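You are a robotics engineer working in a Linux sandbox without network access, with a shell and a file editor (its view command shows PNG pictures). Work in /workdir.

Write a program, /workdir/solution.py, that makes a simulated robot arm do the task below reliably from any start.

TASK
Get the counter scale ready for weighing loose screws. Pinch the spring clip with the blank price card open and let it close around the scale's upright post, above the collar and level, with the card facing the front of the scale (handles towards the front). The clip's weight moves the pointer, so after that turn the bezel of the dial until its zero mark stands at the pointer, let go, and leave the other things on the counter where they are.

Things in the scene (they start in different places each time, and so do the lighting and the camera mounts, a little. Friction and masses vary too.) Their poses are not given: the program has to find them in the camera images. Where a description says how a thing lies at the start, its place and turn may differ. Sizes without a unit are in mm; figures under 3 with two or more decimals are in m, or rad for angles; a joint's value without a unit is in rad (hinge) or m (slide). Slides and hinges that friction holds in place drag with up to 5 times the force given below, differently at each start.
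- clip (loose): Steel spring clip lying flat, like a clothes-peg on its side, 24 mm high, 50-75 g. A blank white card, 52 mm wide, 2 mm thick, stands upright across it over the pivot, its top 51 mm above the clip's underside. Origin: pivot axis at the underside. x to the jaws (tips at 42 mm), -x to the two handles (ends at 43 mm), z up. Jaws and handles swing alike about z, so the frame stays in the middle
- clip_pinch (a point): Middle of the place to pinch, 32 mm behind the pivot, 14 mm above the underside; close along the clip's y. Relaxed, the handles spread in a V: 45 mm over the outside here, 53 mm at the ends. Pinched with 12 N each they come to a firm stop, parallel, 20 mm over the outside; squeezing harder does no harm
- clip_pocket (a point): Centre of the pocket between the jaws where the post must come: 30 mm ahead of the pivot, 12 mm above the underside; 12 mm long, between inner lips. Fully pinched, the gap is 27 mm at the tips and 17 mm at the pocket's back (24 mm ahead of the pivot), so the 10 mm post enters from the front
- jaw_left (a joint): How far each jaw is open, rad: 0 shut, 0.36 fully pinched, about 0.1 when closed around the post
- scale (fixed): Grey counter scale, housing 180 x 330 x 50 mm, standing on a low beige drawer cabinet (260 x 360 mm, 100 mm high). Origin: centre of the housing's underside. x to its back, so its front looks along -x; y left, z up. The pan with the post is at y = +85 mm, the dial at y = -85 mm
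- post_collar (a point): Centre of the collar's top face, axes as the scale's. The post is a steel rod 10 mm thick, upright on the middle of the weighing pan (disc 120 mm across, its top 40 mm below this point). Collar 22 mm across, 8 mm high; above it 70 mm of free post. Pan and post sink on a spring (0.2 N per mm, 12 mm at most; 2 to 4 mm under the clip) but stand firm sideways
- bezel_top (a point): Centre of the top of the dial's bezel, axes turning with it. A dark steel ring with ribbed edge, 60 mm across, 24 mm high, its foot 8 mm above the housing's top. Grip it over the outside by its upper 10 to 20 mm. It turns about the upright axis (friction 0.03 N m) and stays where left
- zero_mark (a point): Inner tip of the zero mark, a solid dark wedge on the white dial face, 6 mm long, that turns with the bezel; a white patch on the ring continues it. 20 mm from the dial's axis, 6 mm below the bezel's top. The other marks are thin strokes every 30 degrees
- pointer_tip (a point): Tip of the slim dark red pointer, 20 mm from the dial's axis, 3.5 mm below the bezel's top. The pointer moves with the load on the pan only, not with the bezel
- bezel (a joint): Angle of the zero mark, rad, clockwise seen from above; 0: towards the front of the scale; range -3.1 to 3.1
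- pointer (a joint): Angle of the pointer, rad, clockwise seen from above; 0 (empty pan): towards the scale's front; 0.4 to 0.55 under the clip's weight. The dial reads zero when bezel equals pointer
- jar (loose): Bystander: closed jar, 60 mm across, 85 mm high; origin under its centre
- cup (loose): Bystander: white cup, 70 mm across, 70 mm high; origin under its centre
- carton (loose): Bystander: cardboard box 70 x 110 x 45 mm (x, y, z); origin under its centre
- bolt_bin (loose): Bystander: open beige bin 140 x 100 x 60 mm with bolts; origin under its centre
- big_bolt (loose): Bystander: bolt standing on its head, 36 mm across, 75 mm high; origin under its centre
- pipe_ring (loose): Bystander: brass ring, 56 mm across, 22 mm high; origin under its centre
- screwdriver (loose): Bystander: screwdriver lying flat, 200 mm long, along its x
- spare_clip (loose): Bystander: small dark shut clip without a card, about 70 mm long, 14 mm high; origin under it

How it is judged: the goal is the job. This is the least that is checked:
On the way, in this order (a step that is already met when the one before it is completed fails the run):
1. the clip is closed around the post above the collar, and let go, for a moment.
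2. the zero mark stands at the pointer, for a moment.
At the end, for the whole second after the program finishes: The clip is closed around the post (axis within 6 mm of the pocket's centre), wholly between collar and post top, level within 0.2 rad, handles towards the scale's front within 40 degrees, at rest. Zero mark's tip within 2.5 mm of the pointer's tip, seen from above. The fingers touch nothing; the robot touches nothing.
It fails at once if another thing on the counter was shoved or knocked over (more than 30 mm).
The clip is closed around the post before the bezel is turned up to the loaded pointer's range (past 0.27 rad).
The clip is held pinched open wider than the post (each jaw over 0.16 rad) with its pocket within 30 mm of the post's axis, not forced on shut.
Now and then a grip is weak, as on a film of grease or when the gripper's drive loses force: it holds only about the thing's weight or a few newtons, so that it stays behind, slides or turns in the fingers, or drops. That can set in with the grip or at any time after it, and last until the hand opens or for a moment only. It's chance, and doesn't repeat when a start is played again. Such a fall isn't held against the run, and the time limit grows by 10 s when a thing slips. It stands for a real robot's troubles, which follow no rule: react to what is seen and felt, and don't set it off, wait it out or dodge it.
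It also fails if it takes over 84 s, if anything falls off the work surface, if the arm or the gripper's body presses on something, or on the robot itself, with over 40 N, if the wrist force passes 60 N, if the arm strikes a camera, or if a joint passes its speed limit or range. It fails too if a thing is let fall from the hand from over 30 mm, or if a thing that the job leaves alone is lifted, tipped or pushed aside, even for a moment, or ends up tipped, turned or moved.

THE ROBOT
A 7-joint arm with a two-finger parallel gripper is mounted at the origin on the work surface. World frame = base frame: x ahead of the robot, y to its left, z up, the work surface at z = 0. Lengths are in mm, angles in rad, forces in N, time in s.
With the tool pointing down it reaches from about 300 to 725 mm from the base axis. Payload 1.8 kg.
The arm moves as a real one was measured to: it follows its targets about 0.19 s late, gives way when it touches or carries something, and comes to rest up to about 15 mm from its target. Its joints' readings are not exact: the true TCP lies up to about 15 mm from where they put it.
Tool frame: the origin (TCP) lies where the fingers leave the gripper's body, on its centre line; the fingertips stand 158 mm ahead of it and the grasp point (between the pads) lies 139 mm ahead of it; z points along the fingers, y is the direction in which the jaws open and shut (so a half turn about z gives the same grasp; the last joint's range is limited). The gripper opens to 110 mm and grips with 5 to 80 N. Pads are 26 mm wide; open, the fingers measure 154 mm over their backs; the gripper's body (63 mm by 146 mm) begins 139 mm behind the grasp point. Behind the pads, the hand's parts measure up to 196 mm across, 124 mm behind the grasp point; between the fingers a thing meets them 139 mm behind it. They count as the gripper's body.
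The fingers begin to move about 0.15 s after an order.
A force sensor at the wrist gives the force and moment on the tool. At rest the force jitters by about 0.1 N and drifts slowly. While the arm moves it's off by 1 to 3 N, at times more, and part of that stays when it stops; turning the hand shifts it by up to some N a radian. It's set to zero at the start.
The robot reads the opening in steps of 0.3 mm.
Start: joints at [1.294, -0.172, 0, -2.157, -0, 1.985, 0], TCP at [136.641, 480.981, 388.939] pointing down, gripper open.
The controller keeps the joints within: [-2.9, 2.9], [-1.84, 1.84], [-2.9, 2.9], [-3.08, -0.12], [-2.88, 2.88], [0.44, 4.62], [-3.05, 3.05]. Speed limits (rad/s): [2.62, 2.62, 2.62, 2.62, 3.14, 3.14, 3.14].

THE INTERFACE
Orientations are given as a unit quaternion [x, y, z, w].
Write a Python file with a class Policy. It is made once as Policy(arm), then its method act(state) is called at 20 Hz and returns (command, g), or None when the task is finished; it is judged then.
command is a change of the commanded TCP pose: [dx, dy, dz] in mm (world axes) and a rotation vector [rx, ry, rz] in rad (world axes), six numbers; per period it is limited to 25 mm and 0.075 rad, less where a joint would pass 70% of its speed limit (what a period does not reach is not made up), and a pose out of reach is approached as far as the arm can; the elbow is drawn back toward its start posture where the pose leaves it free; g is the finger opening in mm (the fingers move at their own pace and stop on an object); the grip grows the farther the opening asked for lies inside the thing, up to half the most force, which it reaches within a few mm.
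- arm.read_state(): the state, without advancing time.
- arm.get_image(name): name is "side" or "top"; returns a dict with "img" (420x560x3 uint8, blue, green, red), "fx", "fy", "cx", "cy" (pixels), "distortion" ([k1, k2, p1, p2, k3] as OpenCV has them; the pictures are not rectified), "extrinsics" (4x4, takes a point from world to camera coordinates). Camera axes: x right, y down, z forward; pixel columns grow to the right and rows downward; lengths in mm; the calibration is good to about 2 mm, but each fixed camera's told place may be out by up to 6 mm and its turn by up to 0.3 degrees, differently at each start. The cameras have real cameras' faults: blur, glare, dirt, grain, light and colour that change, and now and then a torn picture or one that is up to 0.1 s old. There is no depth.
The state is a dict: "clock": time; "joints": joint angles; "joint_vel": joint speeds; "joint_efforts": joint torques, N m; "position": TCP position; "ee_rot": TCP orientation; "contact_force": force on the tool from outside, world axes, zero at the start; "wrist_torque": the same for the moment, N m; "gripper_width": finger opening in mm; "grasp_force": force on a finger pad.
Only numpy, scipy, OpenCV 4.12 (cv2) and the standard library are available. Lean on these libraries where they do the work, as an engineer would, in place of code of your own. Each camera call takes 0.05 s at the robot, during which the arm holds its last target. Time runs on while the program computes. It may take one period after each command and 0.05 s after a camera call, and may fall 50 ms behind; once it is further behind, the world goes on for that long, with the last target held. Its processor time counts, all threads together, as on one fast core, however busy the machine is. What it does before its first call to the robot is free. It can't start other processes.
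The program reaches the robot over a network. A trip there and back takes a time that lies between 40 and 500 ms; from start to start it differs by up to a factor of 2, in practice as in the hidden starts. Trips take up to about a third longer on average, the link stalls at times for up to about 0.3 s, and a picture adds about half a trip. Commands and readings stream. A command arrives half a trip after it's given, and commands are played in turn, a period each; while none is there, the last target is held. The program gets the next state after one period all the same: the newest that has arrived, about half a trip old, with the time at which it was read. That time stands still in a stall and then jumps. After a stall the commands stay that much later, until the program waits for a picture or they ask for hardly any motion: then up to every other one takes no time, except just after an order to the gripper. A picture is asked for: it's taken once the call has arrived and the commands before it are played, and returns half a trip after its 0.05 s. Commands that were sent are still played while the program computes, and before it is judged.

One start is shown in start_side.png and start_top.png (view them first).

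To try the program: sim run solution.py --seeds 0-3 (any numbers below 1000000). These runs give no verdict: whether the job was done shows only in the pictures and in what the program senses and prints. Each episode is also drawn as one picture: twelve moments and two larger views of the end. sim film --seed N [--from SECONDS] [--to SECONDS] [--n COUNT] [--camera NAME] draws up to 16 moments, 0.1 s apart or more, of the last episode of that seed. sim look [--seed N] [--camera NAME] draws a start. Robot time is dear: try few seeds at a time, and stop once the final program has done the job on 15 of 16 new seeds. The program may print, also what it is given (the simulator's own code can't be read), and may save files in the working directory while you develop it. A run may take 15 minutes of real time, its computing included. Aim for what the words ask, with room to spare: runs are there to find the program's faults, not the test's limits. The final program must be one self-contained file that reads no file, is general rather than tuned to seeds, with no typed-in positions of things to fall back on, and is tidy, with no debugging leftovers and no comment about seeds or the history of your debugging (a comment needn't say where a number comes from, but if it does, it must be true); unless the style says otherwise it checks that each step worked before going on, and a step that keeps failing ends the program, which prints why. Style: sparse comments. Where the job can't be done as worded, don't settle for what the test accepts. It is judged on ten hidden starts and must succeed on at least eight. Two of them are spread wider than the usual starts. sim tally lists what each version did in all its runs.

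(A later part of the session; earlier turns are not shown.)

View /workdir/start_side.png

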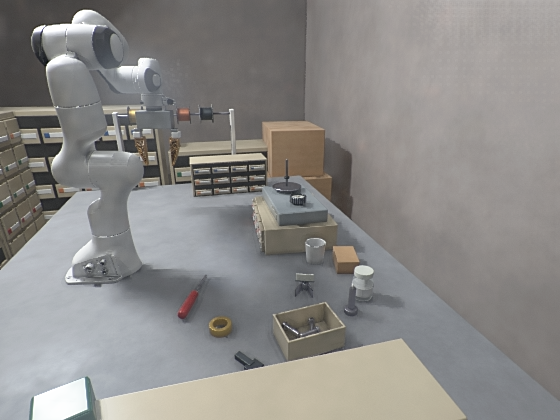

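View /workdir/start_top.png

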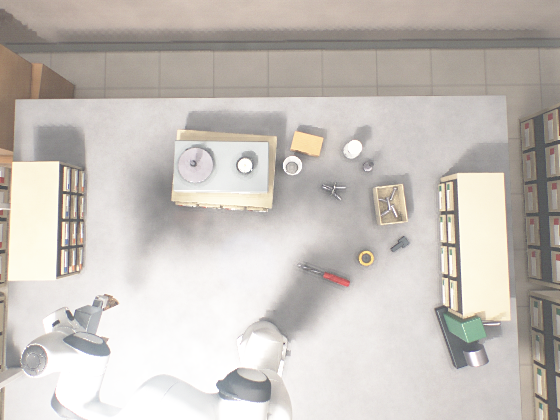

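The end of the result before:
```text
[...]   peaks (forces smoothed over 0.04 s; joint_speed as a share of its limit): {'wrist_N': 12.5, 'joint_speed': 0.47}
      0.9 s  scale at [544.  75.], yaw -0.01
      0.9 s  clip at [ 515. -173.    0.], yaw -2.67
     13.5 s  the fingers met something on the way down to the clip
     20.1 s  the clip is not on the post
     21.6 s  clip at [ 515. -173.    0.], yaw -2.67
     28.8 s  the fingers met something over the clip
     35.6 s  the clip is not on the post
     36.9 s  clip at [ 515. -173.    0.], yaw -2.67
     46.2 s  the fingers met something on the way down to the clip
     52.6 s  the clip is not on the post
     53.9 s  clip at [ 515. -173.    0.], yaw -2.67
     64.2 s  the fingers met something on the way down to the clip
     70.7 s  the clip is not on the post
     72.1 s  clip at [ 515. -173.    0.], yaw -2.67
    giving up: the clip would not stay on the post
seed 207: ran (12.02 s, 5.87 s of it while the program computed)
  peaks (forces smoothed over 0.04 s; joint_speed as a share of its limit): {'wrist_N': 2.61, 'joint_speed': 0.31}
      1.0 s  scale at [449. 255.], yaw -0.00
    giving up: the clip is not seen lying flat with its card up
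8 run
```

```bash
cd /workdir && cat ctl.py
```

```bash
cd /workdir && cat vis.py; cat devtail.py; cat util.py; cat v4.py; cat t18.py; cat grab.py
```

```text


# ---------------------------------------------------------------- calibration

LINKS = [(0, 333, 0), (0, 0, -1), (0, 316, 1), (82.5, 0, 1), (-82.5, 384, -1), (0, 0, 1), (88, 0, 1)]
# This arm's true joint angles less its readings, as measured with the cameras; refined in every run.
JOINT_OFFSETS = [0.0046, -0.0005, 0.002, -0.0065, 0.0086, -0.0104, 0.0]


def joint_axes(joints):
    rot, origin, axes, origins = np.eye(3), np.zeros(3), [], []
    for (length, offset, twist), angle in zip(LINKS, joints):
        origin = origin + rot[:, 0] * length
        if twist:
            rot = rot @ np.array([[1, 0, 0], [0, 0, -twist], [0, twist, 0]])
        origin = origin + rot[:, 2] * offset
        rot = rot @ rot_z(angle)
        axes.append(rot[:, 2])
        origins.append(origin)
    return np.array(axes), np.array(origins)


def joint_jacobian(joints, point):
    axes, origins = joint_axes(joints)
    return np.cross(axes, point - origins).T


class Calibration:
    """Robust linear estimate of joint offsets, camera errors and the places of things."""

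    CAMERA = {"top": 7, "side": 13}
    SIZE = 49

    def __init__(self):
        self.sigma = np.zeros(self.SIZE)
        self.sigma[:19] = [0.002] * 7 + ([3.5] * 3 + [0.003] * 3) * 2
        self.prior = np.r_[JOINT_OFFSETS, np.zeros(self.SIZE - 7)]
        self.x = self.prior
        self.points, self.rows, self.values, self.noise = [], [], [], []

    def add_point(self, guess, height_sigma):
        start = 19 + 3 * len(self.points)
        self.sigma[start:start + 3] = 20, 20, height_sigma
        self.points.append(np.array(guess, float))
        return len(self.points) - 1

    def point(self, index):
        return self.points[index] + self.x[19 + 3 * index:22 + 3 * index]

    def pixel_rows(self, view, at, joints=None, point=None):
        """How the unknowns shift the image of a point on the hand, on a thing, or fixed in the world."""
        moves = np.zeros((3, self.SIZE))
        camera = self.CAMERA[view.name]
        moves[:, camera:camera + 6] = np.c_[np.eye(3), np.cross(np.eye(3), at - view.eye).T]
        if joints is not None:
            moves[:, :7] = joint_jacobian(joints, at)
        if point is not None:
            moves[:, 19 + 3 * point:22 + 3 * point] = np.eye(3)
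        return (view.project(at + np.eye(3)) - view.project(at)).T @ moves

    def observe(self, rows, values, noise):
        self.rows += list(rows)
        self.values += list(values)
        self.noise += list(np.broadcast_to(noise, len(rows)))
        rows, values, noise = np.array(self.rows), np.array(self.values), np.array(self.noise)
        spread, variance = rows * self.sigma ** 2, noise ** 2
        for _ in range(5):
            surprise = np.linalg.solve(spread @ rows.T + np.diag(variance), values - rows @ self.prior)
            self.x = self.prior + spread.T @ surprise
            variance = noise ** 2 + (values - rows @ self.x) ** 2 / 2


# ---------------------------------------------------------------- the job

PERIOD = 0.05
LAG = 6  # periods from a command to its reading
PINCH = 30.0
CLIP_OPENING = 64.0
GRIP_HEIGHT = 4.5
SAFE_HEIGHT = 310.0
LOADED_POINTER = 0.39, 0.56
PINCHED_WIDTH = 13.0, 24.0
EMPTY_WIDTH = 8.0
HELD = np.array([37.0, -2.0])  # the pinched clip's origin, ahead of and above the fingertips


class Stop(Exception):
    """The job can't go on."""


class Setback(Exception):
    """A step went wrong and may be tried again."""


def level_frame(pose):
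    """Frame at the fingertips, z up along the fingers, for a pose (x, y, z, yaw, tilt)."""
    return Rotation.from_euler("yz", [-pose[4], pose[3]]).as_matrix()


class Policy:
    def __init__(self, arm):
        self.arm = arm
        self.cal = Calibration()
        self.job = None
        self.start_views = {}
        self.opening = 110.0
        self.carrying = False

    def act(self, state):
        self.sense(state)
        if self.job is None:
            self.sent = np.array(state["position"]), self.read_rot
            self.pose = np.r_[self.tip, np.arctan2(self.rot[1, 0], self.rot[0, 0]), 0]
            self.history = [self.pose] * LAG
            self.bias = np.zeros(6)
            self.job = self.run()
        try:
            next(self.job)
        except StopIteration:
            return None
        except Stop as reason:
            print("giving up:", reason)
            return None
        self.history = self.history[1:] + [self.pose]
        rot = Rotation.from_rotvec(self.bias[3:]).as_matrix() @ level_frame(self.pose)
        tcp = self.pose[:3] + self.bias[:3] + FINGERTIP * rot[:, 2]
        move = tcp - self.sent[0]
        turn = Rotation.from_matrix(rot @ self.sent[1].T).as_rotvec()
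        share = 1 / max(1, np.linalg.norm(move) / 24, np.linalg.norm(turn) / 0.074)
        self.sent = self.sent[0] + share * move, Rotation.from_rotvec(share * turn).as_matrix() @ self.sent[1]
        return share * np.r_[move, turn], self.opening

    def sense(self, state):
        self.state, self.now, self.width = state, state["clock"], state["gripper_width"]
        self.force = np.array(state["contact_force"])
        self.read_rot = Rotation.from_quat(state["ee_rot"]).as_matrix() @ FLIP
        self.read_tip = state["position"] - FINGERTIP * self.read_rot[:, 2]
        axes, origins = joint_axes(state["joints"])
        offsets = self.cal.x[:7]
        levers = np.cross(axes, self.read_tip - origins)
        self.tip = self.read_tip + offsets @ levers
        self.speed = np.linalg.norm(state["joint_vel"] @ levers)
        self.rot = Rotation.from_rotvec(offsets @ axes).as_matrix() @ self.read_rot

    def say(self, text):
        print(f"{self.now:5.1f} s  {text}")

    # ------------------------------------------------------------ motion

    def tick(self):
        yield
        if self.carrying and not PINCHED_WIDTH[0] < self.width < PINCHED_WIDTH[1]:
            raise Setback(f"the grip on the clip gave way (opening {self.width:.0f} mm)")

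    def wait(self, seconds):
        for _ in range(round(seconds / PERIOD)):
            yield from self.tick()

    def error(self, pose):
        return np.r_[pose[:3] - self.tip, Rotation.from_matrix(level_frame(pose) @ self.rot.T).as_rotvec()]

    def trim(self, error):
        self.bias = np.clip(self.bias + 0.11 * error, -np.repeat([30, 0.12], 3), np.repeat([30, 0.12], 3))

    def move(self, *poses, speed=330.0, turn_rate=1.25, guard=None):
        """Follow straight legs. With a guard, stop and return False at a touch of that force."""
        path = np.array([self.pose, *poses])
        legs = np.diff(path, axis=0)
        times = np.maximum(np.linalg.norm(legs[:, :3], axis=1) / speed, np.linalg.norm(legs[:, 3:], axis=1) / turn_rate)
        knots = np.r_[0, np.cumsum(times + 1e-6)]
        ramp = np.hanning(9)
        progress = np.cumsum(np.convolve(np.ones(int(knots[-1] / PERIOD) + 1), ramp))[1:-1]
        heading = legs[-1, :3] / (np.linalg.norm(legs[-1, :3]) + 1e-9)
        rest = self.force
        for share in np.r_[progress / progress[-1], np.ones(LAG if guard else 0)]:
            self.pose = np.array([np.interp(share * knots[-1], knots, column) for column in path.T])
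            if guard and np.linalg.norm(self.force - rest) > guard:
                self.debug('guard', self.force - rest, self.tip)
                self.pose = np.r_[self.tip - 2 * heading, self.pose[3:]]
                return False
            if guard and len(poses) == 1:
                # a careful approach also holds its line
                error = self.error(self.history[0])
                error[:3] -= heading * (error[:3] @ heading)
                self.trim(error)
            yield from self.tick()
        return True

    def settle(self, tolerance=1.0, limit=2.0, guard=None):
        """Trim away the arm's resting error."""
        calm, rest = 0, self.force
        for _ in range(LAG):
            if np.array_equal(self.history[0], self.pose):
                break
            yield from self.tick()
        for _ in range(round(limit / PERIOD)):
            error = self.error(self.pose)
            if guard and np.linalg.norm(self.force - rest) > guard:
                return
            good = np.linalg.norm(error[:3]) < tolerance and np.linalg.norm(error[3:]) < 0.012 * tolerance
            calm = calm + 1 if good and self.speed < 15 else 0
            if calm >= 3:
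                return
            self.trim(error * np.clip(1.3 - self.speed / 15, 0, 1))
            yield from self.tick()

    def come_to_rest(self):
        yield from self.wait(LAG * PERIOD)
        for _ in range(20):
            if self.speed < 15 and np.abs(self.state["joint_vel"]).max() < 0.08:
                return
            yield from self.tick()

    def grip(self, opening):
        """Order an opening and wait until the fingers have got there or rest on something."""
        self.opening = opening
        yield from self.wait(0.25)
        widths = {}
        for _ in range(36):
            widths[self.now] = self.width
            recent = list(widths.values())[-3:]
            arrived = abs(self.width - opening) < 2 or (self.width > opening and self.state["grasp_force"] > 1)
            if arrived and len(recent) == 3 and np.ptp(recent) < 0.6:
                return
            yield from self.tick()

    def shifted(self, forward=0.0, left=0.0, up=0.0):
        return self.pose + np.r_[rot_z(self.pose[3]) @ [forward, left, up], 0, 0]

    def at(self, origin, forward, left, z):
        """Upright pose squared to the scale, relative to a point on it."""
        return np.r_[(origin + rot_z(self.yaw) @ [forward, left, 0])[:2], z, self.yaw, 0]

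    # ------------------------------------------------------------ looking

    def view(self, name, count=1, new_edges_only=True):
        frames = [self.arm.get_image(name) for _ in range(count)]
        self.sense(self.arm.read_state())
        return View(name, frames, self.start_views.get(name) if new_edges_only else None)

    def camera_shift(self, view, at):
        return self.cal.pixel_rows(view, at) @ self.cal.x

    def look_at_hand(self, view, reach, noise=0.3):
        """Refine the calibration from a picture of the hand; False if it can't be made out."""
        rows = self.cal.pixel_rows(view, self.read_tip + 80 * self.read_rot[:, 2], self.state["joints"])
        edges = view.edges(place(hand_solids(self.width), self.read_rot @ FLIP, self.state["position"]))
        shift, score = view.best_shift(edges, rows @ self.cal.x, reach)
        self.debug('hand', view.name, shift - rows @ self.cal.x, score)
        if score < 0.42:
            return False
        self.cal.observe(rows, shift, noise)
        self.sense(self.state)
        return True

    def debug(self, *a):
        pass

    def survey(self):
        for _ in range(3):
            top, side = self.view("top", 3), self.view("side", 2)
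            post, dial, score = find_scale(top)
            if score > 0.6 and abs(np.linalg.norm(post - dial) - (POST_Y - DIAL_Y)) < 5:
                break
        else:
            raise Stop("the scale was not found")
        self.start_views = {"top": top, "side": side}
        self.dial_seen = dial
        self.yaw = np.arctan2(dial[0] - post[0], post[1] - dial[1])
        rot, origin = rot_z(self.yaw), (post + dial) / 2
        body, _ = side.best_shift(side.edges(place(scale_solids(post=0.3), rot, origin)), reach=7.7)
        rod, _ = side.best_shift(side.edges(place(scale_solids(0, 0, 1), rot, origin)), body, 0.7)
        self.dial, self.post = self.cal.add_point(dial, 0.3), self.cal.add_point(post, 1.5)
        for index, z, shift, noise in ((self.dial, BEZEL_TOP, body, 0.3), (self.post, COLLAR_TOP, rod, (0.25, 0.6))):
            at = self.cal.points[index] + [0, 0, z]
            self.cal.observe(self.cal.pixel_rows(top, at, point=index), (0, 0), 0.2)
            self.cal.observe(self.cal.pixel_rows(side, at, point=index), shift, noise)
        self.say(f"scale at {origin[:2].round()}, yaw {self.yaw:.2f}")
        return top, side

    def over_scale(self, points):
        local = (points - self.cal.point(self.dial)) @ rot_z(self.yaw) + [0, DIAL_Y, 0]
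        return np.all(np.abs(local[..., :2]) < [145, 190], axis=-1)

    def locate_clip(self, top, side, levels):
        """Index of the clip's origin among the calibration's points, and its yaw; None if it is not seen."""
        def side_shift(origin):
            true = top.on_plane(top.project(origin) - self.camera_shift(top, origin), origin[2])
            return side.project(true) + self.camera_shift(side, true) - side.project(origin)

        found = [find_clip(top, side, z, lambda points: self.over_scale(points) == (z > 0), side_shift) for z in levels]
        score, origin, yaw, shift, fit = max(found, key=lambda f: f[0])
        self.debug('clip', origin, yaw, score, fit)
        if score < 0.95:
            return None
        index, at = self.cal.add_point(origin, 0.3), origin + [0, 0, 24]
        self.cal.observe(self.cal.pixel_rows(top, at, point=index), (0, 0), 0.35)
        if fit > 0.55:
            self.cal.observe(self.cal.pixel_rows(side, at, point=index), shift, 0.4)
        self.say(f"clip at {origin.round()}, yaw {wrap(yaw):.2f}")
        return index, yaw

    def choose_spot(self, clip):
        """A clear place beside the scale, to inspect the clip over and to set it down on."""
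        wanted = self.cal.point(self.dial) + rot_z(self.yaw) @ [-125, -215, 0]
        return free_spot(self.start_views["top"], wanted, self.over_scale,
                         lambda points: np.linalg.norm(points - self.cal.point(clip), axis=-1) < 62)

    def calibrate_hand(self, clip):
        """Show the tilted hand to both cameras over the post and over the clip."""
        self.opening = 80.0
        for point, z, reach in ((self.post, 320, 7.0), (clip, 200, 4.9)):
            x, y, _ = self.cal.point(point)
            bearing, radius = np.arctan2(y, x), np.clip(np.hypot(x, y) - 40, 510, 640)
            missing = ["top", "side"]
            for turn, rise in ((0, 0), (-0.15, 30), (0.15, 50)):
                yield from self.move(np.r_[rot_z(bearing + turn) @ [radius, 0, z + rise], bearing + turn, 0.55])
                yield from self.come_to_rest()
                missing = [name for name in missing if not self.look_at_hand(self.view(name), reach)]
                if not missing:
                    break
            else:
                raise Stop(f"the hand can't be made out in the {missing[0]} picture")

    def look_at_held_clip(self, side, start, reach):
        """The clip's place in the hand (forward, up), unless it is seen to droop."""
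        (level, pose), (droop, low) = fit_held_clip(side, self.rot, self.tip, self.camera_shift(side, self.tip),
                                                    start, reach)
        self.debug('held', pose, level, low, droop)
        if droop > max(0.17, level + 0.07):
            raise Setback(f"the clip has turned in the fingers by {low[2]:.1f} rad")
        return pose if level > 0.3 else np.r_[start, 0]

    def look_at_hung_clip(self, top, side):
        """The clip's pose on the post, or None if it isn't there."""
        post = self.cal.point(self.post)
        shifts = [self.camera_shift(view, post + [0, 0, COLLAR_TOP]) for view in (top, side)]
        pose, score = fit_hung_clip((top, side), shifts, post, self.yaw)
        self.debug('on post', pose, score, post, pose[2] - self.yaw)
        return pose if score > 0.15 else None

    # ------------------------------------------------------------ the clip

    def pick(self, clip, yaw):
        def grasp(height):
            ends = self.cal.point(clip) - 43 * rot_z(yaw)[:, 0]
            bearing = np.arctan2(ends[1], ends[0])
            # the last joint stops short of a half turn; the clip swings into line as it is pinched
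            hand = bearing + np.clip(wrap(yaw - bearing), -2.93, 2.93)
            return np.r_[ends + (43 - PINCH) * rot_z(hand)[:, 0] + [0, 0, height], hand, 0]

        self.opening = CLIP_OPENING
        above = grasp(120)
        if self.pose[2] > 250:
            over = above[:2] * min(1, 640 / np.linalg.norm(above[:2]))
            yield from self.move(np.r_[over, max(SAFE_HEIGHT, above[2]), above[3:]], above)
        else:
            yield from self.move(above)
        yield from self.settle(4.0)
        self.look_at_hand(self.view("side"), 2.8)
        if not (yield from self.move(grasp(38), speed=120, guard=8)):
            raise Setback("the fingers met something over the clip")
        yield from self.settle(1.5, guard=6)
        self.debug('above', self.error(self.pose))
        if (yield from self.move(grasp(GRIP_HEIGHT + 3), speed=45, guard=6)):
            self.pose = grasp(GRIP_HEIGHT)
            yield from self.settle(1.8, 1.2, guard=4)
        elif self.tip[2] > grasp(10)[2]:
            raise Setback("the fingers met something on the way down to the clip")
        self.debug('down', self.error(self.pose), self.force)
        yield from self.grip(0.0)
        self.debug('grip', self.width, self.state['grasp_force'], self.force)
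        if not PINCHED_WIDTH[0] < self.width < PINCHED_WIDTH[1]:
            raise Setback(f"the handles did not close to their stop (opening {self.width:.0f} mm)")
        self.carrying = True
        yield from self.move(self.shifted(up=155 if self.pose[2] < 100 else 120), speed=220)

    def hang(self):
        stage = self.at(self.spot, -20, 0, 125)
        yield from self.move(np.r_[stage[:2], self.pose[2], stage[3:]], stage)
        yield from self.come_to_rest()
        side = self.view("side", 2)
        self.look_at_hand(side, 2.1)
        held = self.look_at_held_clip(side, HELD, 12)

        def pose(gap, left=0.0):
            pocket = held[0] + POCKET - 1
            return self.at(self.cal.point(self.post), -pocket - gap, left, COLLAR_TOP + 17 - held[1] + POCKET * held[2])

        yield from self.move(self.shifted(up=90), pose(65, -90), pose(34))
        yield from self.settle(2.0)
        side = self.view("side")
        self.look_at_hand(side, 1.4, (0.3, 0.8))
        self.look_at_held_clip(side, held[:2], 3)
        self.debug('pre', self.error(self.pose), self.force)
        for left in (0.0, 7.0, -7.0):
            if left:
                yield from self.move(pose(30, left), speed=80)
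                yield from self.settle(2.0)
            if (yield from self.move(pose(4, left), speed=35, guard=5)):
                break
            self.say("a jaw met the post")
            yield from self.move(pose(30, left), speed=80)
        else:
            raise Setback("the jaws keep meeting the post")
        self.pose = pose(0, left)
        yield from self.settle(1.2, 1.5, guard=4)
        self.debug('in', self.error(self.pose), self.force)
        self.look_at_held_clip(self.view("side"), held[:2], 3)
        self.carrying = False
        yield from self.ease(46.5)
        self.debug('eased', self.width, self.state["grasp_force"])
        if self.state["grasp_force"] > 1.5:
            # jaws that had shut on the post would no longer spread the handles this far
            yield from self.grip(0.0)
            self.carrying = True
            raise Setback("the post is not between the jaws")
        yield from self.grip(CLIP_OPENING)
        self.debug('released', self.error(self.pose), self.force)
        yield from self.move(self.shifted(forward=-25, up=80), speed=200)

    def ease(self, opening):
        """Open slowly, so that the clip's spring keeps its handles against the pads."""
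        for self.opening in np.arange(self.width, opening, 1.6):
            yield from self.tick()
        yield from self.grip(opening)

    def let_go(self):
        """After a setback: leave the clip somewhere safe if it is still held, and lift the open hand."""
        held, self.carrying = self.carrying, False
        yield from self.come_to_rest()
        ahead, aside, _ = (self.cal.point(self.post) - self.tip) @ rot_z(self.pose[3])
        at_post = PAN_TOP < self.tip[2] < COLLAR_TOP + 60 and np.hypot(ahead, aside) < 130
        shut_on_post = at_post and ahead < HELD[0] + 38 and self.width > 28
        if held and self.width > EMPTY_WIDTH and not shut_on_post:
            if at_post:
                yield from self.move(self.shifted(forward=-35, up=10), self.shifted(forward=-70, up=55), speed=150)
            yield from self.lay_down()
        if EMPTY_WIDTH < self.width < 50:
            yield from self.ease(50.0)
        if self.width > EMPTY_WIDTH:
            yield from self.grip(CLIP_OPENING)
        yield from self.move(self.shifted(up=max(40, 110 - self.pose[2])), speed=200)

    def lay_down(self):
        """Set the clip down in a backward arc, which levels it if it hangs from the fingers."""
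        start = self.at(self.spot, 25, 0, 88)
        height = max(self.pose[2], 160)
        yield from self.move(np.r_[self.pose[:2], height, self.pose[3:]], np.r_[start[:2], height, start[3:]])
        if self.width < EMPTY_WIDTH:
            return
        yield from self.move(start, speed=200)
        yield from self.settle(4.0, 1.0, guard=8)
        if self.width < 36:
            yield from self.ease(36.0)
        arc = ((25, 68), (-15, 60), (-42, 45), (-57, 25), (-62, GRIP_HEIGHT + 1))
        yield from self.move(*[self.at(self.spot, forward, 0, z) for forward, z in arc], speed=80, guard=15)

    def park(self, clear_counter=False):
        """Take the arm out of the cameras' view of the scale, or of the whole counter."""
        rest = self.at(self.cal.point(self.post), -230, 40, SAFE_HEIGHT)
        rest[:2] *= max(1, 380 / np.linalg.norm(rest[:2]))
        if clear_counter:
            rest = np.r_[rot_z(1.25) @ [480, 0, SAFE_HEIGHT], 0.8, 0]
        rise = [np.r_[self.pose[:2], SAFE_HEIGHT, self.pose[3:]]] if self.pose[2] < 280 else []
        yield from self.move(*rise, rest)
        yield from self.wait(0.2)

    def mount_clip(self, clip):
        """Hang the clip and confirm it; returns the top view that did so."""
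        for _ in range(4):
            try:
                yield from self.pick(*clip)
                yield from self.hang()
                yield from self.park()
            except Setback as reason:
                self.say(reason)
                yield from self.let_go()
                yield from self.park(clear_counter=True)
            top, side = self.view("top", 4), self.view("side", 2)
            pose = self.look_at_hung_clip(top, side)
            if pose is None:
                self.say("the clip is not on the post")
                clip = yield from self.search_clip()
                continue
            self.say(f"clip on the post: pivot {pose[0]:.1f} mm from it, underside at {pose[1]:.0f} mm, "
                     f"turned {pose[2] - self.yaw:.2f}, drooping {pose[3]:.2f}")
            off = np.abs(pose - [POCKET, COLLAR_TOP + 20, self.yaw, 0])
            if np.all(off < [6, 30, 0.5, 0.17]):
                return top
            clip = self.cal.add_point(hung_frame(self.cal.point(self.post), pose)[1], 0.3), pose[2]
        raise Stop("the clip would not stay on the post")

    def search_clip(self):
        for _ in range(2):
            top, side = self.view("top", 3, False), self.view("side", 2, False)
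            for levels in ([0.0], [CABINET_TOP, HOUSING_TOP, PAN_TOP - 3]):
                clip = self.locate_clip(top, side, levels)
                if clip:
                    return clip
            yield from self.park(clear_counter=True)
        raise Stop("the clip is not seen lying flat with its card up")

    # ------------------------------------------------------------ the bezel

    def turn_bezel(self, angle):
        """Turn the bezel clockwise by the angle; returns how far the hand turned while it held."""
        def pose(z, turn):
            return self.at(self.cal.point(self.dial), 0, 0, z) + [0, 0, 0, turn, 0]

        def hand_yaw():
            return np.arctan2(self.rot[1, 0], self.rot[0, 0])

        self.opening = 80.0
        entry = self.at(self.cal.point(self.dial), -90, 30, 290)
        yield from self.move(entry, pose(BEZEL_TOP + 18, angle / 2))
        yield from self.settle(2.0, guard=8)
        self.look_at_hand(self.view("side"), 1.4, (0.3, 0.6))
        turned = 0.0
        if (yield from self.move(pose(BEZEL_TOP - 15, angle / 2), speed=55, guard=7)):
            yield from self.settle(1.5, 1.0, guard=5)
            self.debug('bezel', self.error(self.pose), self.force)
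            yield from self.grip(40.0)
            self.debug('bezel grip', self.width, self.state['grasp_force'], self.error(self.pose), self.force)
            if abs(self.width - 59) < 6:
                first = hand_yaw()
                yield from self.move(self.pose - [0, 0, 0, angle, 0], turn_rate=0.8)
                yield from self.wait(LAG * PERIOD)
                for _ in range(25):
                    error = wrap(first - angle - hand_yaw())
                    if abs(self.state["joint_vel"][6]) < 0.05:
                        if abs(error) < 0.008:
                            break
                        self.bias[5] += 0.12 * error
                    yield from self.tick()
                turned = angle + wrap(first - angle - hand_yaw())
                self.debug('turned', turned, self.width, self.error(self.pose), self.force)
            yield from self.grip(80.0)
        yield from self.move(self.shifted(up=50), entry, speed=250)
        return turned

    def read_zero_mark(self, expected):
        """Read the mark with the arm parked, and again from afar if the arm's shadow hides it."""
        readings = []
        for clear_counter in (False, True):
            yield from self.park(clear_counter)
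            top = self.view("top", 4)
            readings.append((*Dial(top, self.dial_seen, self.yaw).zero_mark(expected, 0.3), top))
            self.debug('after', readings[-1][:2], expected)
            if readings[-1][1] > 5:
                break
        angle, _, top = max(readings, key=lambda reading: reading[1])
        return angle, top

    def zero_dial(self, top):
        """Bring the zero mark to the pointer and confirm it; returns the top view that did so."""
        dials = [Dial(view, self.dial_seen, self.yaw) for view in (top, self.start_views["top"])]
        pointer = dials[0].pointer(*LOADED_POINTER)
        zero, _ = max((dial.zero_mark(-0.6, 0.8) for dial in dials), key=lambda reading: reading[1])
        self.debug('dial', pointer, dials[0].pointer(0.2, 0.8), [dial.zero_mark(-0.6, 0.8) for dial in dials])
        self.say(f"pointer at {pointer:.3f}, zero mark at {zero:.3f}")
        for _ in range(4):
            zero += yield from self.turn_bezel(pointer - zero)
            seen, top = yield from self.read_zero_mark(zero)
            self.say(f"zero mark expected at {zero:.3f}, seen at {seen:.3f}")
            # the hand's turn is a second measurement, unless the bezel slipped in the fingers
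            zero = (zero + seen) / 2 if abs(seen - zero) < 0.06 else seen
            if abs(zero - pointer) < 0.035:
                return top
        raise Stop("the zero mark would not come to the pointer")

    def run(self):
        clip = self.locate_clip(*self.survey(), [0.0]) or (yield from self.search_clip())
        self.spot = self.choose_spot(clip[0])
        yield from self.calibrate_hand(clip[0])
        top = yield from self.mount_clip(clip)
        top = yield from self.zero_dial(top)
        if self.look_at_hung_clip(top, self.view("side", 2)) is None:
            raise Stop("the clip is no longer on the post")
        self.say("done")
```

```text
from functools import cached_property

import cv2
import numpy as np
from scipy.optimize import minimize
from scipy.spatial.transform import Rotation
from scipy.special import ndtr, softmax

cv2.setNumThreads(1)

FINGERTIP = 158.0
FLIP = np.diag([1.0, -1, -1])
POCKET, PINCHED = 30.0, 0.36
HOUSING_TOP, CABINET_TOP, PAN_TOP, BEZEL_TOP = 150.0, 100.0, 168.0, 182.0
COLLAR_TOP = PAN_TOP + 40
POST_Y, DIAL_Y, FACE_RADIUS = 85.0, -85.0, 24.4


def rot_z(angle):
    c, s = np.cos(angle), np.sin(angle)
    return np.array([[c, -s, 0], [s, c, 0], [0, 0, 1.0]])


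def rot_y(angle):
    return Rotation.from_rotvec([0, angle, 0]).as_matrix()


def wrap(angle):
    return (angle + np.pi) % (2 * np.pi) - np.pi


def sample(image, uv, mode=cv2.INTER_LINEAR):
    return cv2.remap(image, np.asarray(uv, np.float32), None, mode, borderMode=cv2.BORDER_REPLICATE)


def blur(image, sigma):
    return cv2.GaussianBlur(image, (0, 0), sigma)


def leftover(values, basis):
    """What remains of each row of values after a least-squares fit of the basis."""
    return values - (basis @ np.linalg.lstsq(basis, values.T)[0]).T


def peaks(score, count, spacing):
    top = score >= cv2.dilate(score, np.ones((spacing, spacing), np.uint8))
    return np.argwhere(top)[np.argsort(-score[top])[:count]]


# ---------------------------------------------------------------- shapes

class Prism:
    """Convex solid between two parallel rings of corners; with weight 0 it only hides other edges."""

    def __init__(self, low, high, weight=1.0):
        self.low, self.high, self.weight = np.array(low, float), np.array(high, float), weight

    @classmethod
    def upright(cls, outline, z0, z1, weight=1.0):
        return cls([(x, y, z0) for x, y in outline], [(x, y, z1) for x, y in outline], weight)

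    @classmethod
    def box(cls, x0, x1, y0, y1, z0, z1, weight=1.0):
        return cls.upright([(x0, y0), (x1, y0), (x1, y1), (x0, y1)], z0, z1, weight)

    @classmethod
    def cylinder(cls, y, radius, z0, z1, weight=1.0, sides=24):
        turns = np.arange(sides) * 2 * np.pi / sides
        return cls.upright(np.c_[radius * np.cos(turns), y + radius * np.sin(turns)], z0, z1, weight)

    def moved(self, rot, origin):
        return Prism(self.low @ rot.T + origin, self.high @ rot.T + origin, self.weight)

    def planes(self):
        low, high = self.low, self.high
        cap = np.cross(low[1] - low[0], low[2] - low[1])
        normals = np.vstack([np.cross(np.roll(low, -1, 0) - low, high - low), cap, cap])
        on = np.vstack([low, low[0], high[0]])
        normals *= np.sign(np.sum(normals * (on - (low + high).mean(0) / 2), 1))[:, None]
        normals /= np.linalg.norm(normals, axis=1)[:, None]
        return normals, np.sum(normals * on, 1)


def place(solids, rot, origin):
    return [s.moved(rot, origin) for s in solids]


def visible_edges(solids, eye, step):
    """Points along the edges seen from the eye, with their directions and weights."""
    planes = [s.planes() for s in solids]
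    found = []
    for owner, (solid, (normals, offsets)) in enumerate(zip(solids, planes)):
        n = len(solid.low)
        i = np.arange(n)
        starts = np.vstack([solid.low, solid.high, solid.low])
        spans = np.vstack([np.roll(solid.low, -1, 0), np.roll(solid.high, -1, 0), solid.high]) - starts
        a, b = np.r_[i, i, i], np.r_[[n] * n, [n + 1] * n, (i - 1) % n]
        front = normals @ eye > offsets
        crease = front[a] & front[b] & (np.sum(normals[a] * normals[b], 1) < 0.7)
        lengths = np.linalg.norm(spans, axis=1)
        seen = np.linalg.norm(np.cross(spans, eye - starts), axis=1) / np.linalg.norm(eye - starts, axis=1)
        weights = solid.weight * ((front[a] != front[b]) + 0.4 * crease) * seen
        counts = np.where(weights > 0, np.ceil(seen / step), 0).astype(int)
        edge = np.repeat(np.arange(3 * n), counts)
        along = (np.arange(len(edge)) - np.repeat(np.cumsum(counts) - counts, counts) + 0.5) / counts[edge]
        found.append(np.c_[starts[edge] + along[:, None] * spans[edge], spans[edge] / lengths[edge, None],
                           weights[edge] / counts[edge], np.full(len(edge), owner)])
    found = np.vstack(found)
    points = found[:, :3]
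    keep = np.ones(len(points), bool)
    for owner, (normals, offsets) in enumerate(planes):
        slope = (eye - points) @ normals.T + 1e-9
        reach = (offsets - 0.2 - points @ normals.T) / slope
        enter = np.where(slope < 0, reach, 0).max(1).clip(0)
        keep &= (enter > np.where(slope > 0, reach, 1).min(1)) | (found[:, 7] == owner)
    return points[keep], found[keep, 3:6], found[keep, 6]


def hand_solids(opening):
    profile = [(0, 31), (40.5, 37.5), (36, 75), (25, 107), (14.5, 132), (3, 155), (0, 155)]
    solids = [Prism.box(-23, 23, -72, 72, -71.5, -1, 0.5)]
    for side in (-1, 1):
        solids.append(Prism(*[[(x, side * (opening / 2 + y), z) for y, z in profile] for x in (-12.3, 12.3)]))
        solids.append(Prism.box(-13.5, 13.5, side * (opening / 2 + 12), side * (opening / 2 + 41.5), 13, 37.5, 0.7))
    return solids


def clip_solids(jaw=0.0):
    solids = [Prism.box(-1, 1, -26, 26, 28.5, 51)]
    for side in (-1, 1):
        handle = [(0, 6.5), (0, 9.7), (-48.5, 9.7), (-48.5, 6.5)]
        for outline, turn in ((handle, jaw - PINCHED), ([(0, 2), (0, 7), (42, 5.5), (42, 1)], jaw)):
            plate = Prism.upright([(x, side * y) for x, y in outline], 0, 23)
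            solids.append(plate.moved(rot_z(side * turn), np.zeros(3)))
    return solids


def scale_solids(body=1.0, dial=1.0, post=1.0):
    return [Prism.box(-130, 130, -180, 180, 0, CABINET_TOP, 0.0),
            Prism.box(-90, 90, -165, 165, CABINET_TOP, HOUSING_TOP, 0.6 * body),
            Prism.cylinder(DIAL_Y, 30, BEZEL_TOP - 24, BEZEL_TOP, dial),
            Prism.cylinder(POST_Y, 60, PAN_TOP - 5, PAN_TOP, max(body, 0.3 * post)),
            Prism.cylinder(POST_Y, 11, COLLAR_TOP - 8, COLLAR_TOP, post, 12),
            Prism.cylinder(POST_Y, 5, PAN_TOP, COLLAR_TOP + 70, post, 12)]


# ---------------------------------------------------------------- pictures

def edge_tensor(image):
    """Colour gradient tensor (xx, xy, yy)."""
    grey = image @ np.full((3, 1), 1 / 3, np.float32)
    smooth = blur(np.dstack([grey, 1.5 * blur(image - grey, 0.7)]), 0.5)
    gx, gy = (cv2.Scharr(smooth, -1, dx, 1 - dx) / 32 for dx in (1, 0))
    return np.dstack([np.einsum("ijk,ijk->ij", a, b) for a, b in ((gx, gx), (gx, gy), (gy, gy))])


class View:
    """Frames from one camera, merged and rectified. Given an earlier view, only new edges count."""

    def __init__(self, name, frames, earlier=None):
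        first = frames[0]
        self.name = name
        matrix = np.array([[first["fx"], 0, first["cx"]], [0, first["fy"], first["cy"]], [0, 0, 1]])
        extrinsics = np.array(first["extrinsics"])[:3]
        self.projection = matrix @ extrinsics
        self.eye = -extrinsics[:, :3].T @ extrinsics[:, 3]
        stack = np.array([f["img"] for f in frames], np.float32)
        image = stack.mean(0)
        if len(frames) > 2:
            # a torn frame is outvoted
            spread = stack.max(0) - stack.min(0) > 40
            image[spread] = np.median(stack[:, spread], 0)
        if np.any(first["distortion"]):
            grid = cv2.initUndistortRectifyMap(matrix, np.array(first["distortion"]), None, matrix,
                                               image.shape[1::-1], cv2.CV_32FC2)[0]
            image = sample(image, grid, cv2.INTER_CUBIC)
        self.image = image
        self.grey = image @ np.full(3, 1 / 3, np.float32)
        tensor = edge_tensor(image)
        energy = tensor[..., 0] + tensor[..., 2]
        contrast = (blur(energy, 2.0) + 3 * np.median(energy[::4, ::4]) + 1)[..., None]
        self.tensors = [tensor / contrast]
        if earlier is not None:
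            gain = np.median((image[::4, ::4] + 5) / (earlier.image[::4, ::4].clip(0) + 5), (0, 1))
            self.tensors.append(edge_tensor(image - gain * earlier.image) / contrast)

    @cached_property
    def detail(self):
        detail = blur(self.grey, 0.5) - blur(self.grey, 3.0)
        return detail / np.sqrt(blur(detail ** 2, 5.0) + 8 * np.median(detail ** 2) + 1)

    def project(self, points):
        uvw = np.asarray(points) @ self.projection[:, :3].T + self.projection[:, 3]
        return uvw[..., :2] / uvw[..., 2:]

    def on_plane(self, uv, z):
        ray = np.insert(np.asarray(uv, float), 2, 1, axis=-1) @ np.linalg.inv(self.projection[:, :3]).T
        return self.eye + ray * (z - self.eye[2]) / ray[..., 2:]

    def edge_score(self, edges, shifts=((0, 0),)):
        """How well the picture's edges follow the model's, for each shift in pixels."""
        points, directions, weights = edges
        uv = self.project(points)
        along = self.project(points + directions) - uv
        tx, ty = (along / np.linalg.norm(along, axis=1)[:, None]).T.astype(np.float32)
        strengths = []
        for tensor in self.tensors:
            xx, xy, yy = np.moveaxis(sample(tensor, uv + np.asarray(shifts)[:, None], cv2.INTER_CUBIC), 2, 0)
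            across = (xx * ty * ty - 2 * xy * tx * ty + yy * tx * tx).clip(0)
            strengths.append(np.sqrt(across) - 0.6 * np.sqrt((xx + yy - across).clip(0)))
        return np.min(strengths, 0) @ weights / weights.sum()

    def best_shift(self, edges, around=(0, 0), reach=5.0, fine=True):
        shift = np.array(around, float)
        for half, step in ((reach, 0.7), (0.6, 0.15))[:1 + fine]:
            ticks = np.arange(-round(half / step), round(half / step) + 1) * step
            shifts = shift + np.stack(np.meshgrid(ticks, ticks), -1).reshape(-1, 2)
            scores = self.edge_score(edges, shifts)
            shift = shifts[scores.argmax()]
        return shift, scores.max()

    def edges(self, solids, step=4.0):
        return visible_edges(solids, self.eye, step)

    def plan(self, z, step=3.0):
        """World points of a grid over the reachable counter at height z."""
        x, y = np.meshgrid(np.arange(180, 850, step), np.arange(-620, 620, step), indexing="ij")
        return np.dstack([x, y, np.full(x.shape, z)])


def moved_edges(edges, rot, origin, pivot=0.0):
    return (edges[0] - pivot) @ rot.T + origin, edges[1] @ rot.T, edges[2]


def climb(score, start, steps):
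    start, steps = np.array(start, float), np.array(steps, float)
    simplex = np.vstack([np.zeros(len(steps)), np.eye(len(steps))])
    best = minimize(lambda u: -score(start + u * steps), simplex[0], method="Nelder-Mead",
                    options=dict(initial_simplex=simplex, xatol=0.05, fatol=1e-3, maxfev=60 * len(steps)))
    return start + best.x * steps, -best.fun


def find_scale(top):
    """Post and dial (feet at z = 0) as the top camera has them, and the fit's score."""
    grid = top.plan(BEZEL_TOP)
    radius = 3 * np.hypot(*np.mgrid[-10:11, -10:11])
    template = blur(np.where(radius < 25, 1.0, np.where(radius < 31, -0.4, 0)).astype(np.float32), 0.7)
    match = cv2.matchTemplate(sample(top.grey, top.project(grid)), template, cv2.TM_CCOEFF_NORMED)
    housing, pan = scale_solids()[1], scale_solids()[3]
    face = Prism.cylinder(DIAL_Y, FACE_RADIUS, BEZEL_TOP - 3.1, BEZEL_TOP - 3)
    to_dial, trials = np.array([0, DIAL_Y, 0]), []
    for i, j in peaks(match, 6, 15):
        dial = grid[i + 10, j + 10] * [1, 1, 0]
        edges = top.edges(place([housing, pan, face], np.eye(3), dial - to_dial), 8.0)
        for yaw in np.arange(-1.5, 1.5, 0.015):
            trials.append((top.edge_score(moved_edges(edges, rot_z(yaw), dial, dial))[0], yaw, dial))
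    score, yaw, dial = max(trials, key=lambda t: t[0])
    origin, centres = dial - rot_z(yaw) @ to_dial, []
    for solid, y in ((pan, POST_Y), (face, DIAL_Y)):
        shift, _ = top.best_shift(top.edges([solid.moved(rot_z(yaw), origin)], 2.0), reach=1.4)
        z = solid.high[0, 2]
        centres.append(top.on_plane(top.project(origin + rot_z(yaw) @ [0, y, z]) + shift, z) * [1, 1, 0])
    return centres[0], centres[1], score


def clip_pattern(x, y):
    """The clip's body and its card from above, in its own frame: bright edges in a halo of shade."""
    def stroke(a, b, width):
        px, py, (dx, dy) = x - a[0], y - a[1], np.subtract(b, a)
        u = ((px * dx + py * dy) / (dx * dx + dy * dy)).clip(0, 1)
        return np.exp(-((px - u * dx) ** 2 + (py - u * dy) ** 2) / (2 * width ** 2))

    light, shade = 0, 0
    for side in (-1, 1):
        for a, b, gain in (((-10, 12.4 * side), (-40, 23.7 * side), 1.0), ((8, 4.5 * side), (40, 4.5 * side), 0.7)):
            light = light + gain * stroke(a, b, 1.9)
            shade = np.maximum(shade, stroke(a, b, 6.0))
    body = light - 0.45 * shade - 0.15 * stroke((-15, 0), (10, 0), 9.0)
    card = stroke((0, -25), (0, 25), 1.9) - 0.35 * stroke((0, -25), (0, 25), 5.0)
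    return body.astype(np.float32), card.astype(np.float32)


def clip_correlation(top, grid, patterns):
    """For each pattern, its normalised correlation with the top view over a grid of points under the clip."""
    levels = [sample(top.detail, top.project(grid + [0, 0, z]), cv2.INTER_CUBIC) for z in (24, 48)]
    spread = np.sqrt(cv2.matchTemplate(levels[0] ** 2, np.ones_like(patterns[0][0]), cv2.TM_CCORR).clip(0) + 1)
    return np.array([sum(cv2.matchTemplate(level, part, cv2.TM_CCORR) for level, part in zip(levels, pattern))
                     / (spread * np.linalg.norm(pattern)) for pattern in patterns])


CLIP_GRID = 2.0 * np.mgrid[-25:26, -25:26]
CLIP_YAWS = np.arange(72) * 2 * np.pi / 72
CLIP_PATTERNS = [clip_pattern(*np.tensordot(rot_z(-yaw)[:2, :2], CLIP_GRID, 1)) for yaw in CLIP_YAWS]


def clip_candidates(top, z, allowed, count):
    grid = top.plan(z, 2.0)
    scores = clip_correlation(top, grid, CLIP_PATTERNS)
    origins = grid[25:-25, 25:-25]
    return [(scores[:, i, j].max(), origins[i, j], CLIP_YAWS[scores[:, i, j].argmax()])
            for i, j in peaks(np.where(allowed(origins), scores.max(0), -1), count, 9)]


def find_clip(top, side, z, allowed, side_shift):
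    """Best flat clip on the level z: score, origin, yaw, and its shift and score in the side view."""
    def side_edges(origin, yaw):
        return side.edges(place(clip_solids(), rot_z(yaw), origin), 3.0)

    def top_match(pose):
        grid = np.dstack([*CLIP_GRID, 0 * CLIP_GRID[0]]) @ rot_z(pose[2]).T + [pose[0], pose[1], z]
        return clip_correlation(top, grid, CLIP_PATTERNS[:1]).item()

    trials = [(match + side.best_shift(side_edges(origin, yaw), side_shift(origin), 4.2, False)[1], origin, yaw)
              for match, origin, yaw in clip_candidates(top, z, allowed, 24)]
    _, origin, yaw = max(trials, key=lambda t: t[0])
    (x, y, yaw), match = climb(top_match, [origin[0], origin[1], yaw], [1.5, 1.5, 0.05])
    origin = np.array([x, y, z])
    shift, fit = side.best_shift(side_edges(origin, yaw), side_shift(origin), 4.2)
    return match + fit, origin, yaw, shift, fit


def held_frame(rot, tip, pose):
    """Frame of a pinched clip from its pose in the hand: forward, up, and droop about the grip."""
    turn = rot @ rot_y(pose[2])
    grip = np.array([0, 0, 10.0])
    return turn, tip + rot @ grip + turn @ (np.array([pose[0], 0, pose[1]]) - grip)


def fit_held_clip(side, rot, tip, shift, start, reach):
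    """The best level and the best drooping pose of the pinched clip in the hand, each with its score."""
    clip = clip_solids(PINCHED)
    fingers = [Prism(s.low, s.high, 0.0).moved(rot @ FLIP, tip + FINGERTIP * rot[:, 2])
               for s in hand_solids(18)[1::2]]
    moves = np.mgrid[-reach:reach + 0.1:0.75, -reach / 2:reach / 2 + 0.1:0.75].reshape(2, -1).T

    def fit(droop):
        turn, origin = held_frame(rot, tip, (*start, droop))
        shifts = shift + side.project(origin + moves @ turn[:, ::2].T) - side.project(origin)
        scores = side.edge_score(side.edges(place(clip, turn, origin) + fingers, 3.0), shifts)
        return scores.max(), np.r_[start + moves[scores.argmax()], droop]

    return [max(map(fit, droops), key=lambda t: t[0]) for droops in ((0, 0.05, 0.1), np.arange(0.2, 1.75, 0.1))]


def hung_frame(post, pose):
    """Frame of a clip on the post from its pose: pivot's distance, underside's height, yaw, droop."""
    turn = rot_z(pose[2]) @ rot_y(pose[3])
    return turn, post + [0, 0, pose[1] + 12] - turn @ [pose[0], 0, 12]


def fit_hung_clip(views, shifts, post, yaw):
    """Pose of the clip on the post, and the fit's score."""
    clip = clip_solids(0.1)
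    rod = Prism.cylinder(0, 5, PAN_TOP, COLLAR_TOP + 67, 0.0, 6).moved(np.eye(3), post)

    def scores(pose, moves=np.zeros((1, 3))):
        turn, origin = hung_frame(post, pose)
        return np.mean([view.edge_score(view.edges(place(clip, turn, origin) + [rod], 3.0),
                                        shift + view.project(origin + moves) - view.project(origin))
                        for view, shift in zip(views, shifts)], 0)

    steps = np.mgrid[-12:12.1:2, -14:14.1:2].reshape(2, -1).T
    trials = []
    for heading in yaw + np.arange(-0.6, 0.61, 0.1):
        pose = np.array([POCKET, COLLAR_TOP + 9, heading, 0])
        found = scores(pose, steps @ np.array([-rot_z(heading)[:, 0], [0, 0, 1]]))
        trials.append((found.max(), pose + np.r_[steps[found.argmax()], 0, 0]))
    return climb(lambda pose: scores(pose)[0], max(trials, key=lambda t: t[0])[1], [1.5, 1.5, 0.04, 0.05])


def free_spot(top, wanted, blocked, vacated):
    """A clear place on the counter, as near the wanted one as may be."""
    grid = top.plan(0.0, 5.0)
    plan = blur(sample(top.image, top.project(grid)), 1.0)
    slope = np.hypot(cv2.Sobel(plan, -1, 1, 0), cv2.Sobel(plan, -1, 0, 1)).max(2)
    clear = ((slope < max(4 * np.median(slope), 0.3 * np.median(plan))) | vacated(grid)) & ~blocked(grid)
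    room = 5 * cv2.distanceTransform(clear.astype(np.uint8), cv2.DIST_L2, 5)
    merit = room.clip(0, 100) - 0.15 * np.linalg.norm(grid - wanted, axis=2)
    merit[np.abs(np.linalg.norm(grid, axis=2) - 500) > 105] = -np.inf
    return grid.reshape(-1, 3)[merit.argmax()]


class Dial:
    """Reads the dial from its pixels; angles are clockwise from the scale's front."""

    # The dial's axis, as seen from the middle of the white that the camera shows of its face.
    AXIS = np.array([0.8, 0.45])

    def __init__(self, top, centre, yaw):
        u, v = np.round(top.project(centre + [0, 0, BEZEL_TOP])).astype(int)
        columns, rows = np.mgrid[u - 12:u + 13, v - 12:v + 13].reshape(2, -1)
        self.grey = top.grey[rows, columns]
        ring, needle, face = [((top.on_plane(np.c_[columns, rows], BEZEL_TOP - depth) - centre) @ rot_z(yaw))[:, :2]
                              for depth in (0, 3.5, 6)]
        fit, _ = climb(lambda p: -self._misfit(ring - p[:2], face - p[:2], p[2]), [0, 0, 2], [0.5, 0.5, 0.3])
        self.ring, self.needle, self.face = ring - fit[:2], needle - fit[:2], face - fit[:2]

    def _misfit(self, ring, face, softness):
        radius = np.linalg.norm(ring, axis=1)
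        inner = ndtr((FACE_RADIUS - np.maximum(radius, np.linalg.norm(face, axis=1))) / softness)
        outer = ndtr((radius - 30) / softness)
        weight = ndtr((31 - radius) / 0.7) * ndtr((radius - 14) / 2)
        basis = np.c_[np.ones(len(radius)), inner, outer, outer[:, None] * ring] * weight[:, None]
        return np.abs(leftover(self.grey * weight, basis)).sum()

    def _along_across(self, points, angles):
        (x, y), c, s = (points - self.AXIS).T, np.cos(angles)[:, None], np.sin(angles)[:, None]
        return y * s - x * c, np.abs(x * s + y * c)

    def zero_mark(self, expected, spread):
        """Angle and contrast of the zero mark; a glint away from the expected place must clearly outshine it."""
        radius = np.linalg.norm(self.ring, axis=1)
        use = (radius > 18) & (radius < 31)
        angles = np.arange(-np.pi, np.pi, 0.01)
        along, across = self._along_across(self.ring[use], angles)
        patch = ndtr((1.6 - across) / 1.7) * ndtr((along - 24.3) / 1.7) * ndtr((30.4 - along) / 1.7)
        along, across = self._along_across(self.face[use], angles)
        wedge = ndtr((0.4 * (along - 20) - across) / 1.7) * ndtr((along - 20) / 1.7) * ndtr((25 - along) / 1.7)
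        edge = np.maximum(radius, np.linalg.norm(self.face, axis=1))[use]
        rings = np.c_[np.ones(len(edge)), ndtr((FACE_RADIUS - edge) / 2), ndtr((FACE_RADIUS - edge) / 0.8),
                      ndtr((radius[use] - 30) / 1.5)]
        basis = np.hstack([rings, rings * self.ring[use, :1] / 30, rings * self.ring[use, 1:] / 30])
        values, marks = leftover(self.grey[use], basis), leftover(patch - wedge, basis)
        gain = (marks @ values).clip(0) ** 2 / (np.sum(marks ** 2, 1) + 1e-3)
        best = np.argmax(gain * np.where(np.abs(angles - expected) < spread, 1, 0.45))
        noise = (values @ values - gain[best]) / (len(values) - basis.shape[1])
        near = np.abs(angles - angles[best]) < 0.2
        return np.average(angles[near], weights=softmax(gain[near] / (4 * noise))), np.sqrt(gain[best] / noise)

    def pointer(self, low, high):
        """Mean of the likely angles. The pointer is thinner than a pixel, so pixels that miss it count too."""
        radius = np.linalg.norm(self.needle, axis=1)
        use = (radius > 5) & (radius < 20)
        angles = np.arange(low, high, 0.005)
        basis = np.c_[np.ones(use.sum()), self.needle[use], radius[use] ** 2, radius[use] ** 8]
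        shade = leftover(1 - self.grey[use] / np.median(self.grey[use]), basis)
        misfits = []
        for slip in np.mgrid[-1:2, -1:2].reshape(2, -1).T * 0.3:
            along, across = self._along_across(self.needle[use] + slip, angles)
            needle = leftover(ndtr((1.2 - 0.035 * along - across) / 0.6) * ndtr(along + 7), basis)
            misfits += [np.sum((shade - depth * needle) ** 2, 1) for depth in (0.12, 0.2, 0.3, 0.42)]
        misfits = np.array(misfits)
        return np.average(angles, weights=softmax(-misfits * len(shade) / (6 * misfits.min())).sum(0))


import pickle, os, time, traceback
class Rec:
    def __init__(s, arm): s.arm=arm; s.frames=[]
    def get_image(s,n):
        f=s.arm.get_image(n); s.frames.append((n,f,s.arm.read_state())); return f
    def read_state(s): return s.arm.read_state()
Base=Policy
class Policy(Base):
    def __init__(s, arm):
        Base.__init__(s, Rec(arm)); s.log=[]; s.notes=[]
    def debug(s,*a):
        s.notes.append((s.now,len(s.arm.frames),a,s.tip,s.rot,s.cal.x.copy()))
        print('%5.1f'%s.now,*[x if isinstance(x,str) else np.round(np.array(x,float),3 if np.size(x)<2 else 2).tolist() for x in a])
    def act(s,st):
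        try: r=Base.act(s,st)
        except Exception: print(traceback.format_exc()); r=None
        s.log.append((st,s.pose,s.tip,s.bias.copy(),s.opening))
        if r is None:
            k='runs/r%d_%d.pkl'%(time.time()%1e6,os.getpid())
            pickle.dump(dict(frames=s.arm.frames,log=s.log,notes=s.notes,dial=getattr(s,'dial_seen',0),post=getattr(s,'post_seen',0),yaw=getattr(s,'yaw',0)),open(k,'wb')); print(k, s.cal.x[:7].round(4))
        return r
import cv2,numpy as np,pickle,glob
def crop(view,P,h,k,edges=(),shift=(0,0)):
    u,v=np.round(view.project(P)+shift).astype(int)
    im=cv2.copyMakeBorder(view.image.clip(0,255).astype(np.uint8),200,200,200,200,0)[v+200-h:v+200+h,u+200-h:u+200+h]
    im=cv2.resize(im,None,fx=k,fy=k,interpolation=cv2.INTER_CUBIC)
    for e in edges:
        for q in view.project(e)+shift:
            cv2.circle(im,tuple(np.round(((q-[u-h,v-h]+.5)*k-.5)*16).astype(int)),12,(0,255,0),-1,cv2.LINE_AA,4)
    return im
def mont(L,c,name):
    L=list(L)
    while len(L)%c:L.append(L[0]*0)
    cv2.imwrite('pics/'+name+'.png',np.vstack([np.hstack(L[i:i+c]) for i in range(0,len(L),c)]))
def starts(): return [pickle.load(open(f,'rb')) for f in sorted(glob.glob('data/s*.pkl'))]
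import sys; from dev import *; from util import *
np.set_printoptions(suppress=True,linewidth=200)
def load(f): return pickle.load(open(f,'rb'))
def last(F,k,n,c): return [g[1] for g in F[:k] if g[0]==n][-c:]
if __name__=='__main__':
  L=[]
  for f in sys.argv[1:]:
    d=load(f);F=d['frames'];bt=View('top',[g[1] for g in F[:3]]);bs=View('side',[g[1] for g in F[3:5]]);c=Calibration()
    for t,k,a,tip,rot,x in d['notes']:
        if a[0]=='held':
            v=View('side',[F[k-1][1]],bs);sh=c.pixel_rows(v,tip)@x;p=a[1] if a[2]>a[4] else a[3]
            e=v.edges(place(clip_solids(.36),*held_frame(rot,tip,p)),8)[0]
            L+=[crop(v,tip+rot@[30,0,0],26,5,[e],sh)]
        if a[0]=='on post' and t<d['notes'][-1][0]:
            V=[View('top',last(F,k,'top',4),bt),View('side',last(F,k,'side',2),bs)];post=a[3]
            S=[c.pixel_rows(v,post+[0,0,208])@x for v in V];p=a[1]
            L+=[crop(v,post+[-20,0,230],26,5,[v.edges(place(clip_solids(.1),*hung_frame(post,p)),9)[0]],sh) for v,sh in zip(V,S)]
        if a[0] in('after','dial'):
            v=View('top',last(F,k,'top',4));L+=[crop(v,d['dial']+[0,0,182],13,10)]
  mont(L,7,'a')
from v4 import *
from multiprocessing import Pool
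def go(d):
    top,side=View('top',d['top']),View('side',d['side'][:2]);p=Base(None);it=iter([top,side]);p.view=lambda *a:next(it);p.now=0;p.say=lambda t:0;N=[];p.debug=lambda *a:N.append(a)
    p.survey();t=time.process_time();c=p.locate_clip(top,side,[0.]);t=time.process_time()-t;_,o,y,s,fit=N[-1]
    C=[(a,b,m) for m,a,b in clip_candidates(top,0.,lambda P:~p.over_scale(P),24)];rank=min(i for i,x in enumerate(C) if np.linalg.norm(x[0]-o)<12);sh=p.camera_shift(side,p.cal.point(p.dial)-[0,200,0])
    false=max(m+side.best_shift(side.edges(place(clip_solids(),rot_z(yy),oo),3),sh,4.2,False)[1] for oo,yy,m in C if np.linalg.norm(oo-o)>20)
    z=Dial(top,p.dial_seen,p.yaw).zero_mark(-.6,.8)
    return '%s %.2f | clip %s %.2f rank %d score %.2f fit %.2f false %.2f t %.1f| zero %.2f %.0f'%(p.dial_seen[:2].round(),p.yaw,o[:2].round(),wrap(y),rank,s,fit,false,t,*z),crop(side,o+[0,0,24],20,5,[side.edges(place(clip_solids(),rot_z(y),o),7)[0]],p.camera_shift(side,o)+p.cal.pixel_rows(side,o,point=2)[:,25:28]@p.cal.x[25:28])
import glob
d=load(glob.glob('runs/r226382*')[0]);k=[n for n in d['notes'] if n[2][0]=='clip'][1][1];extra={n:last(d['frames'],k,n,c) for n,c in(('top',3),('side',2))}
with Pool(4) as P: R=P.map(go,starts()+[extra])
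for r in R:print(r[0])
mont([r[1] for r in R],9,'a')
import numpy as np, pickle, os
class Policy:
    def __init__(s, arm):
        s.arm=arm
    def act(s, st):
        out={'st':st,'side':[],'top':[]}
        for i in range(3):
            for n in ('side','top'):
                out[n].append(s.arm.get_image(n))
        k=20+os.getpid()
        pickle.dump(out,open(f'data/sx{k}.pkl','wb'))
        print(k,s.arm.read_state()['clock'])
        return None
```

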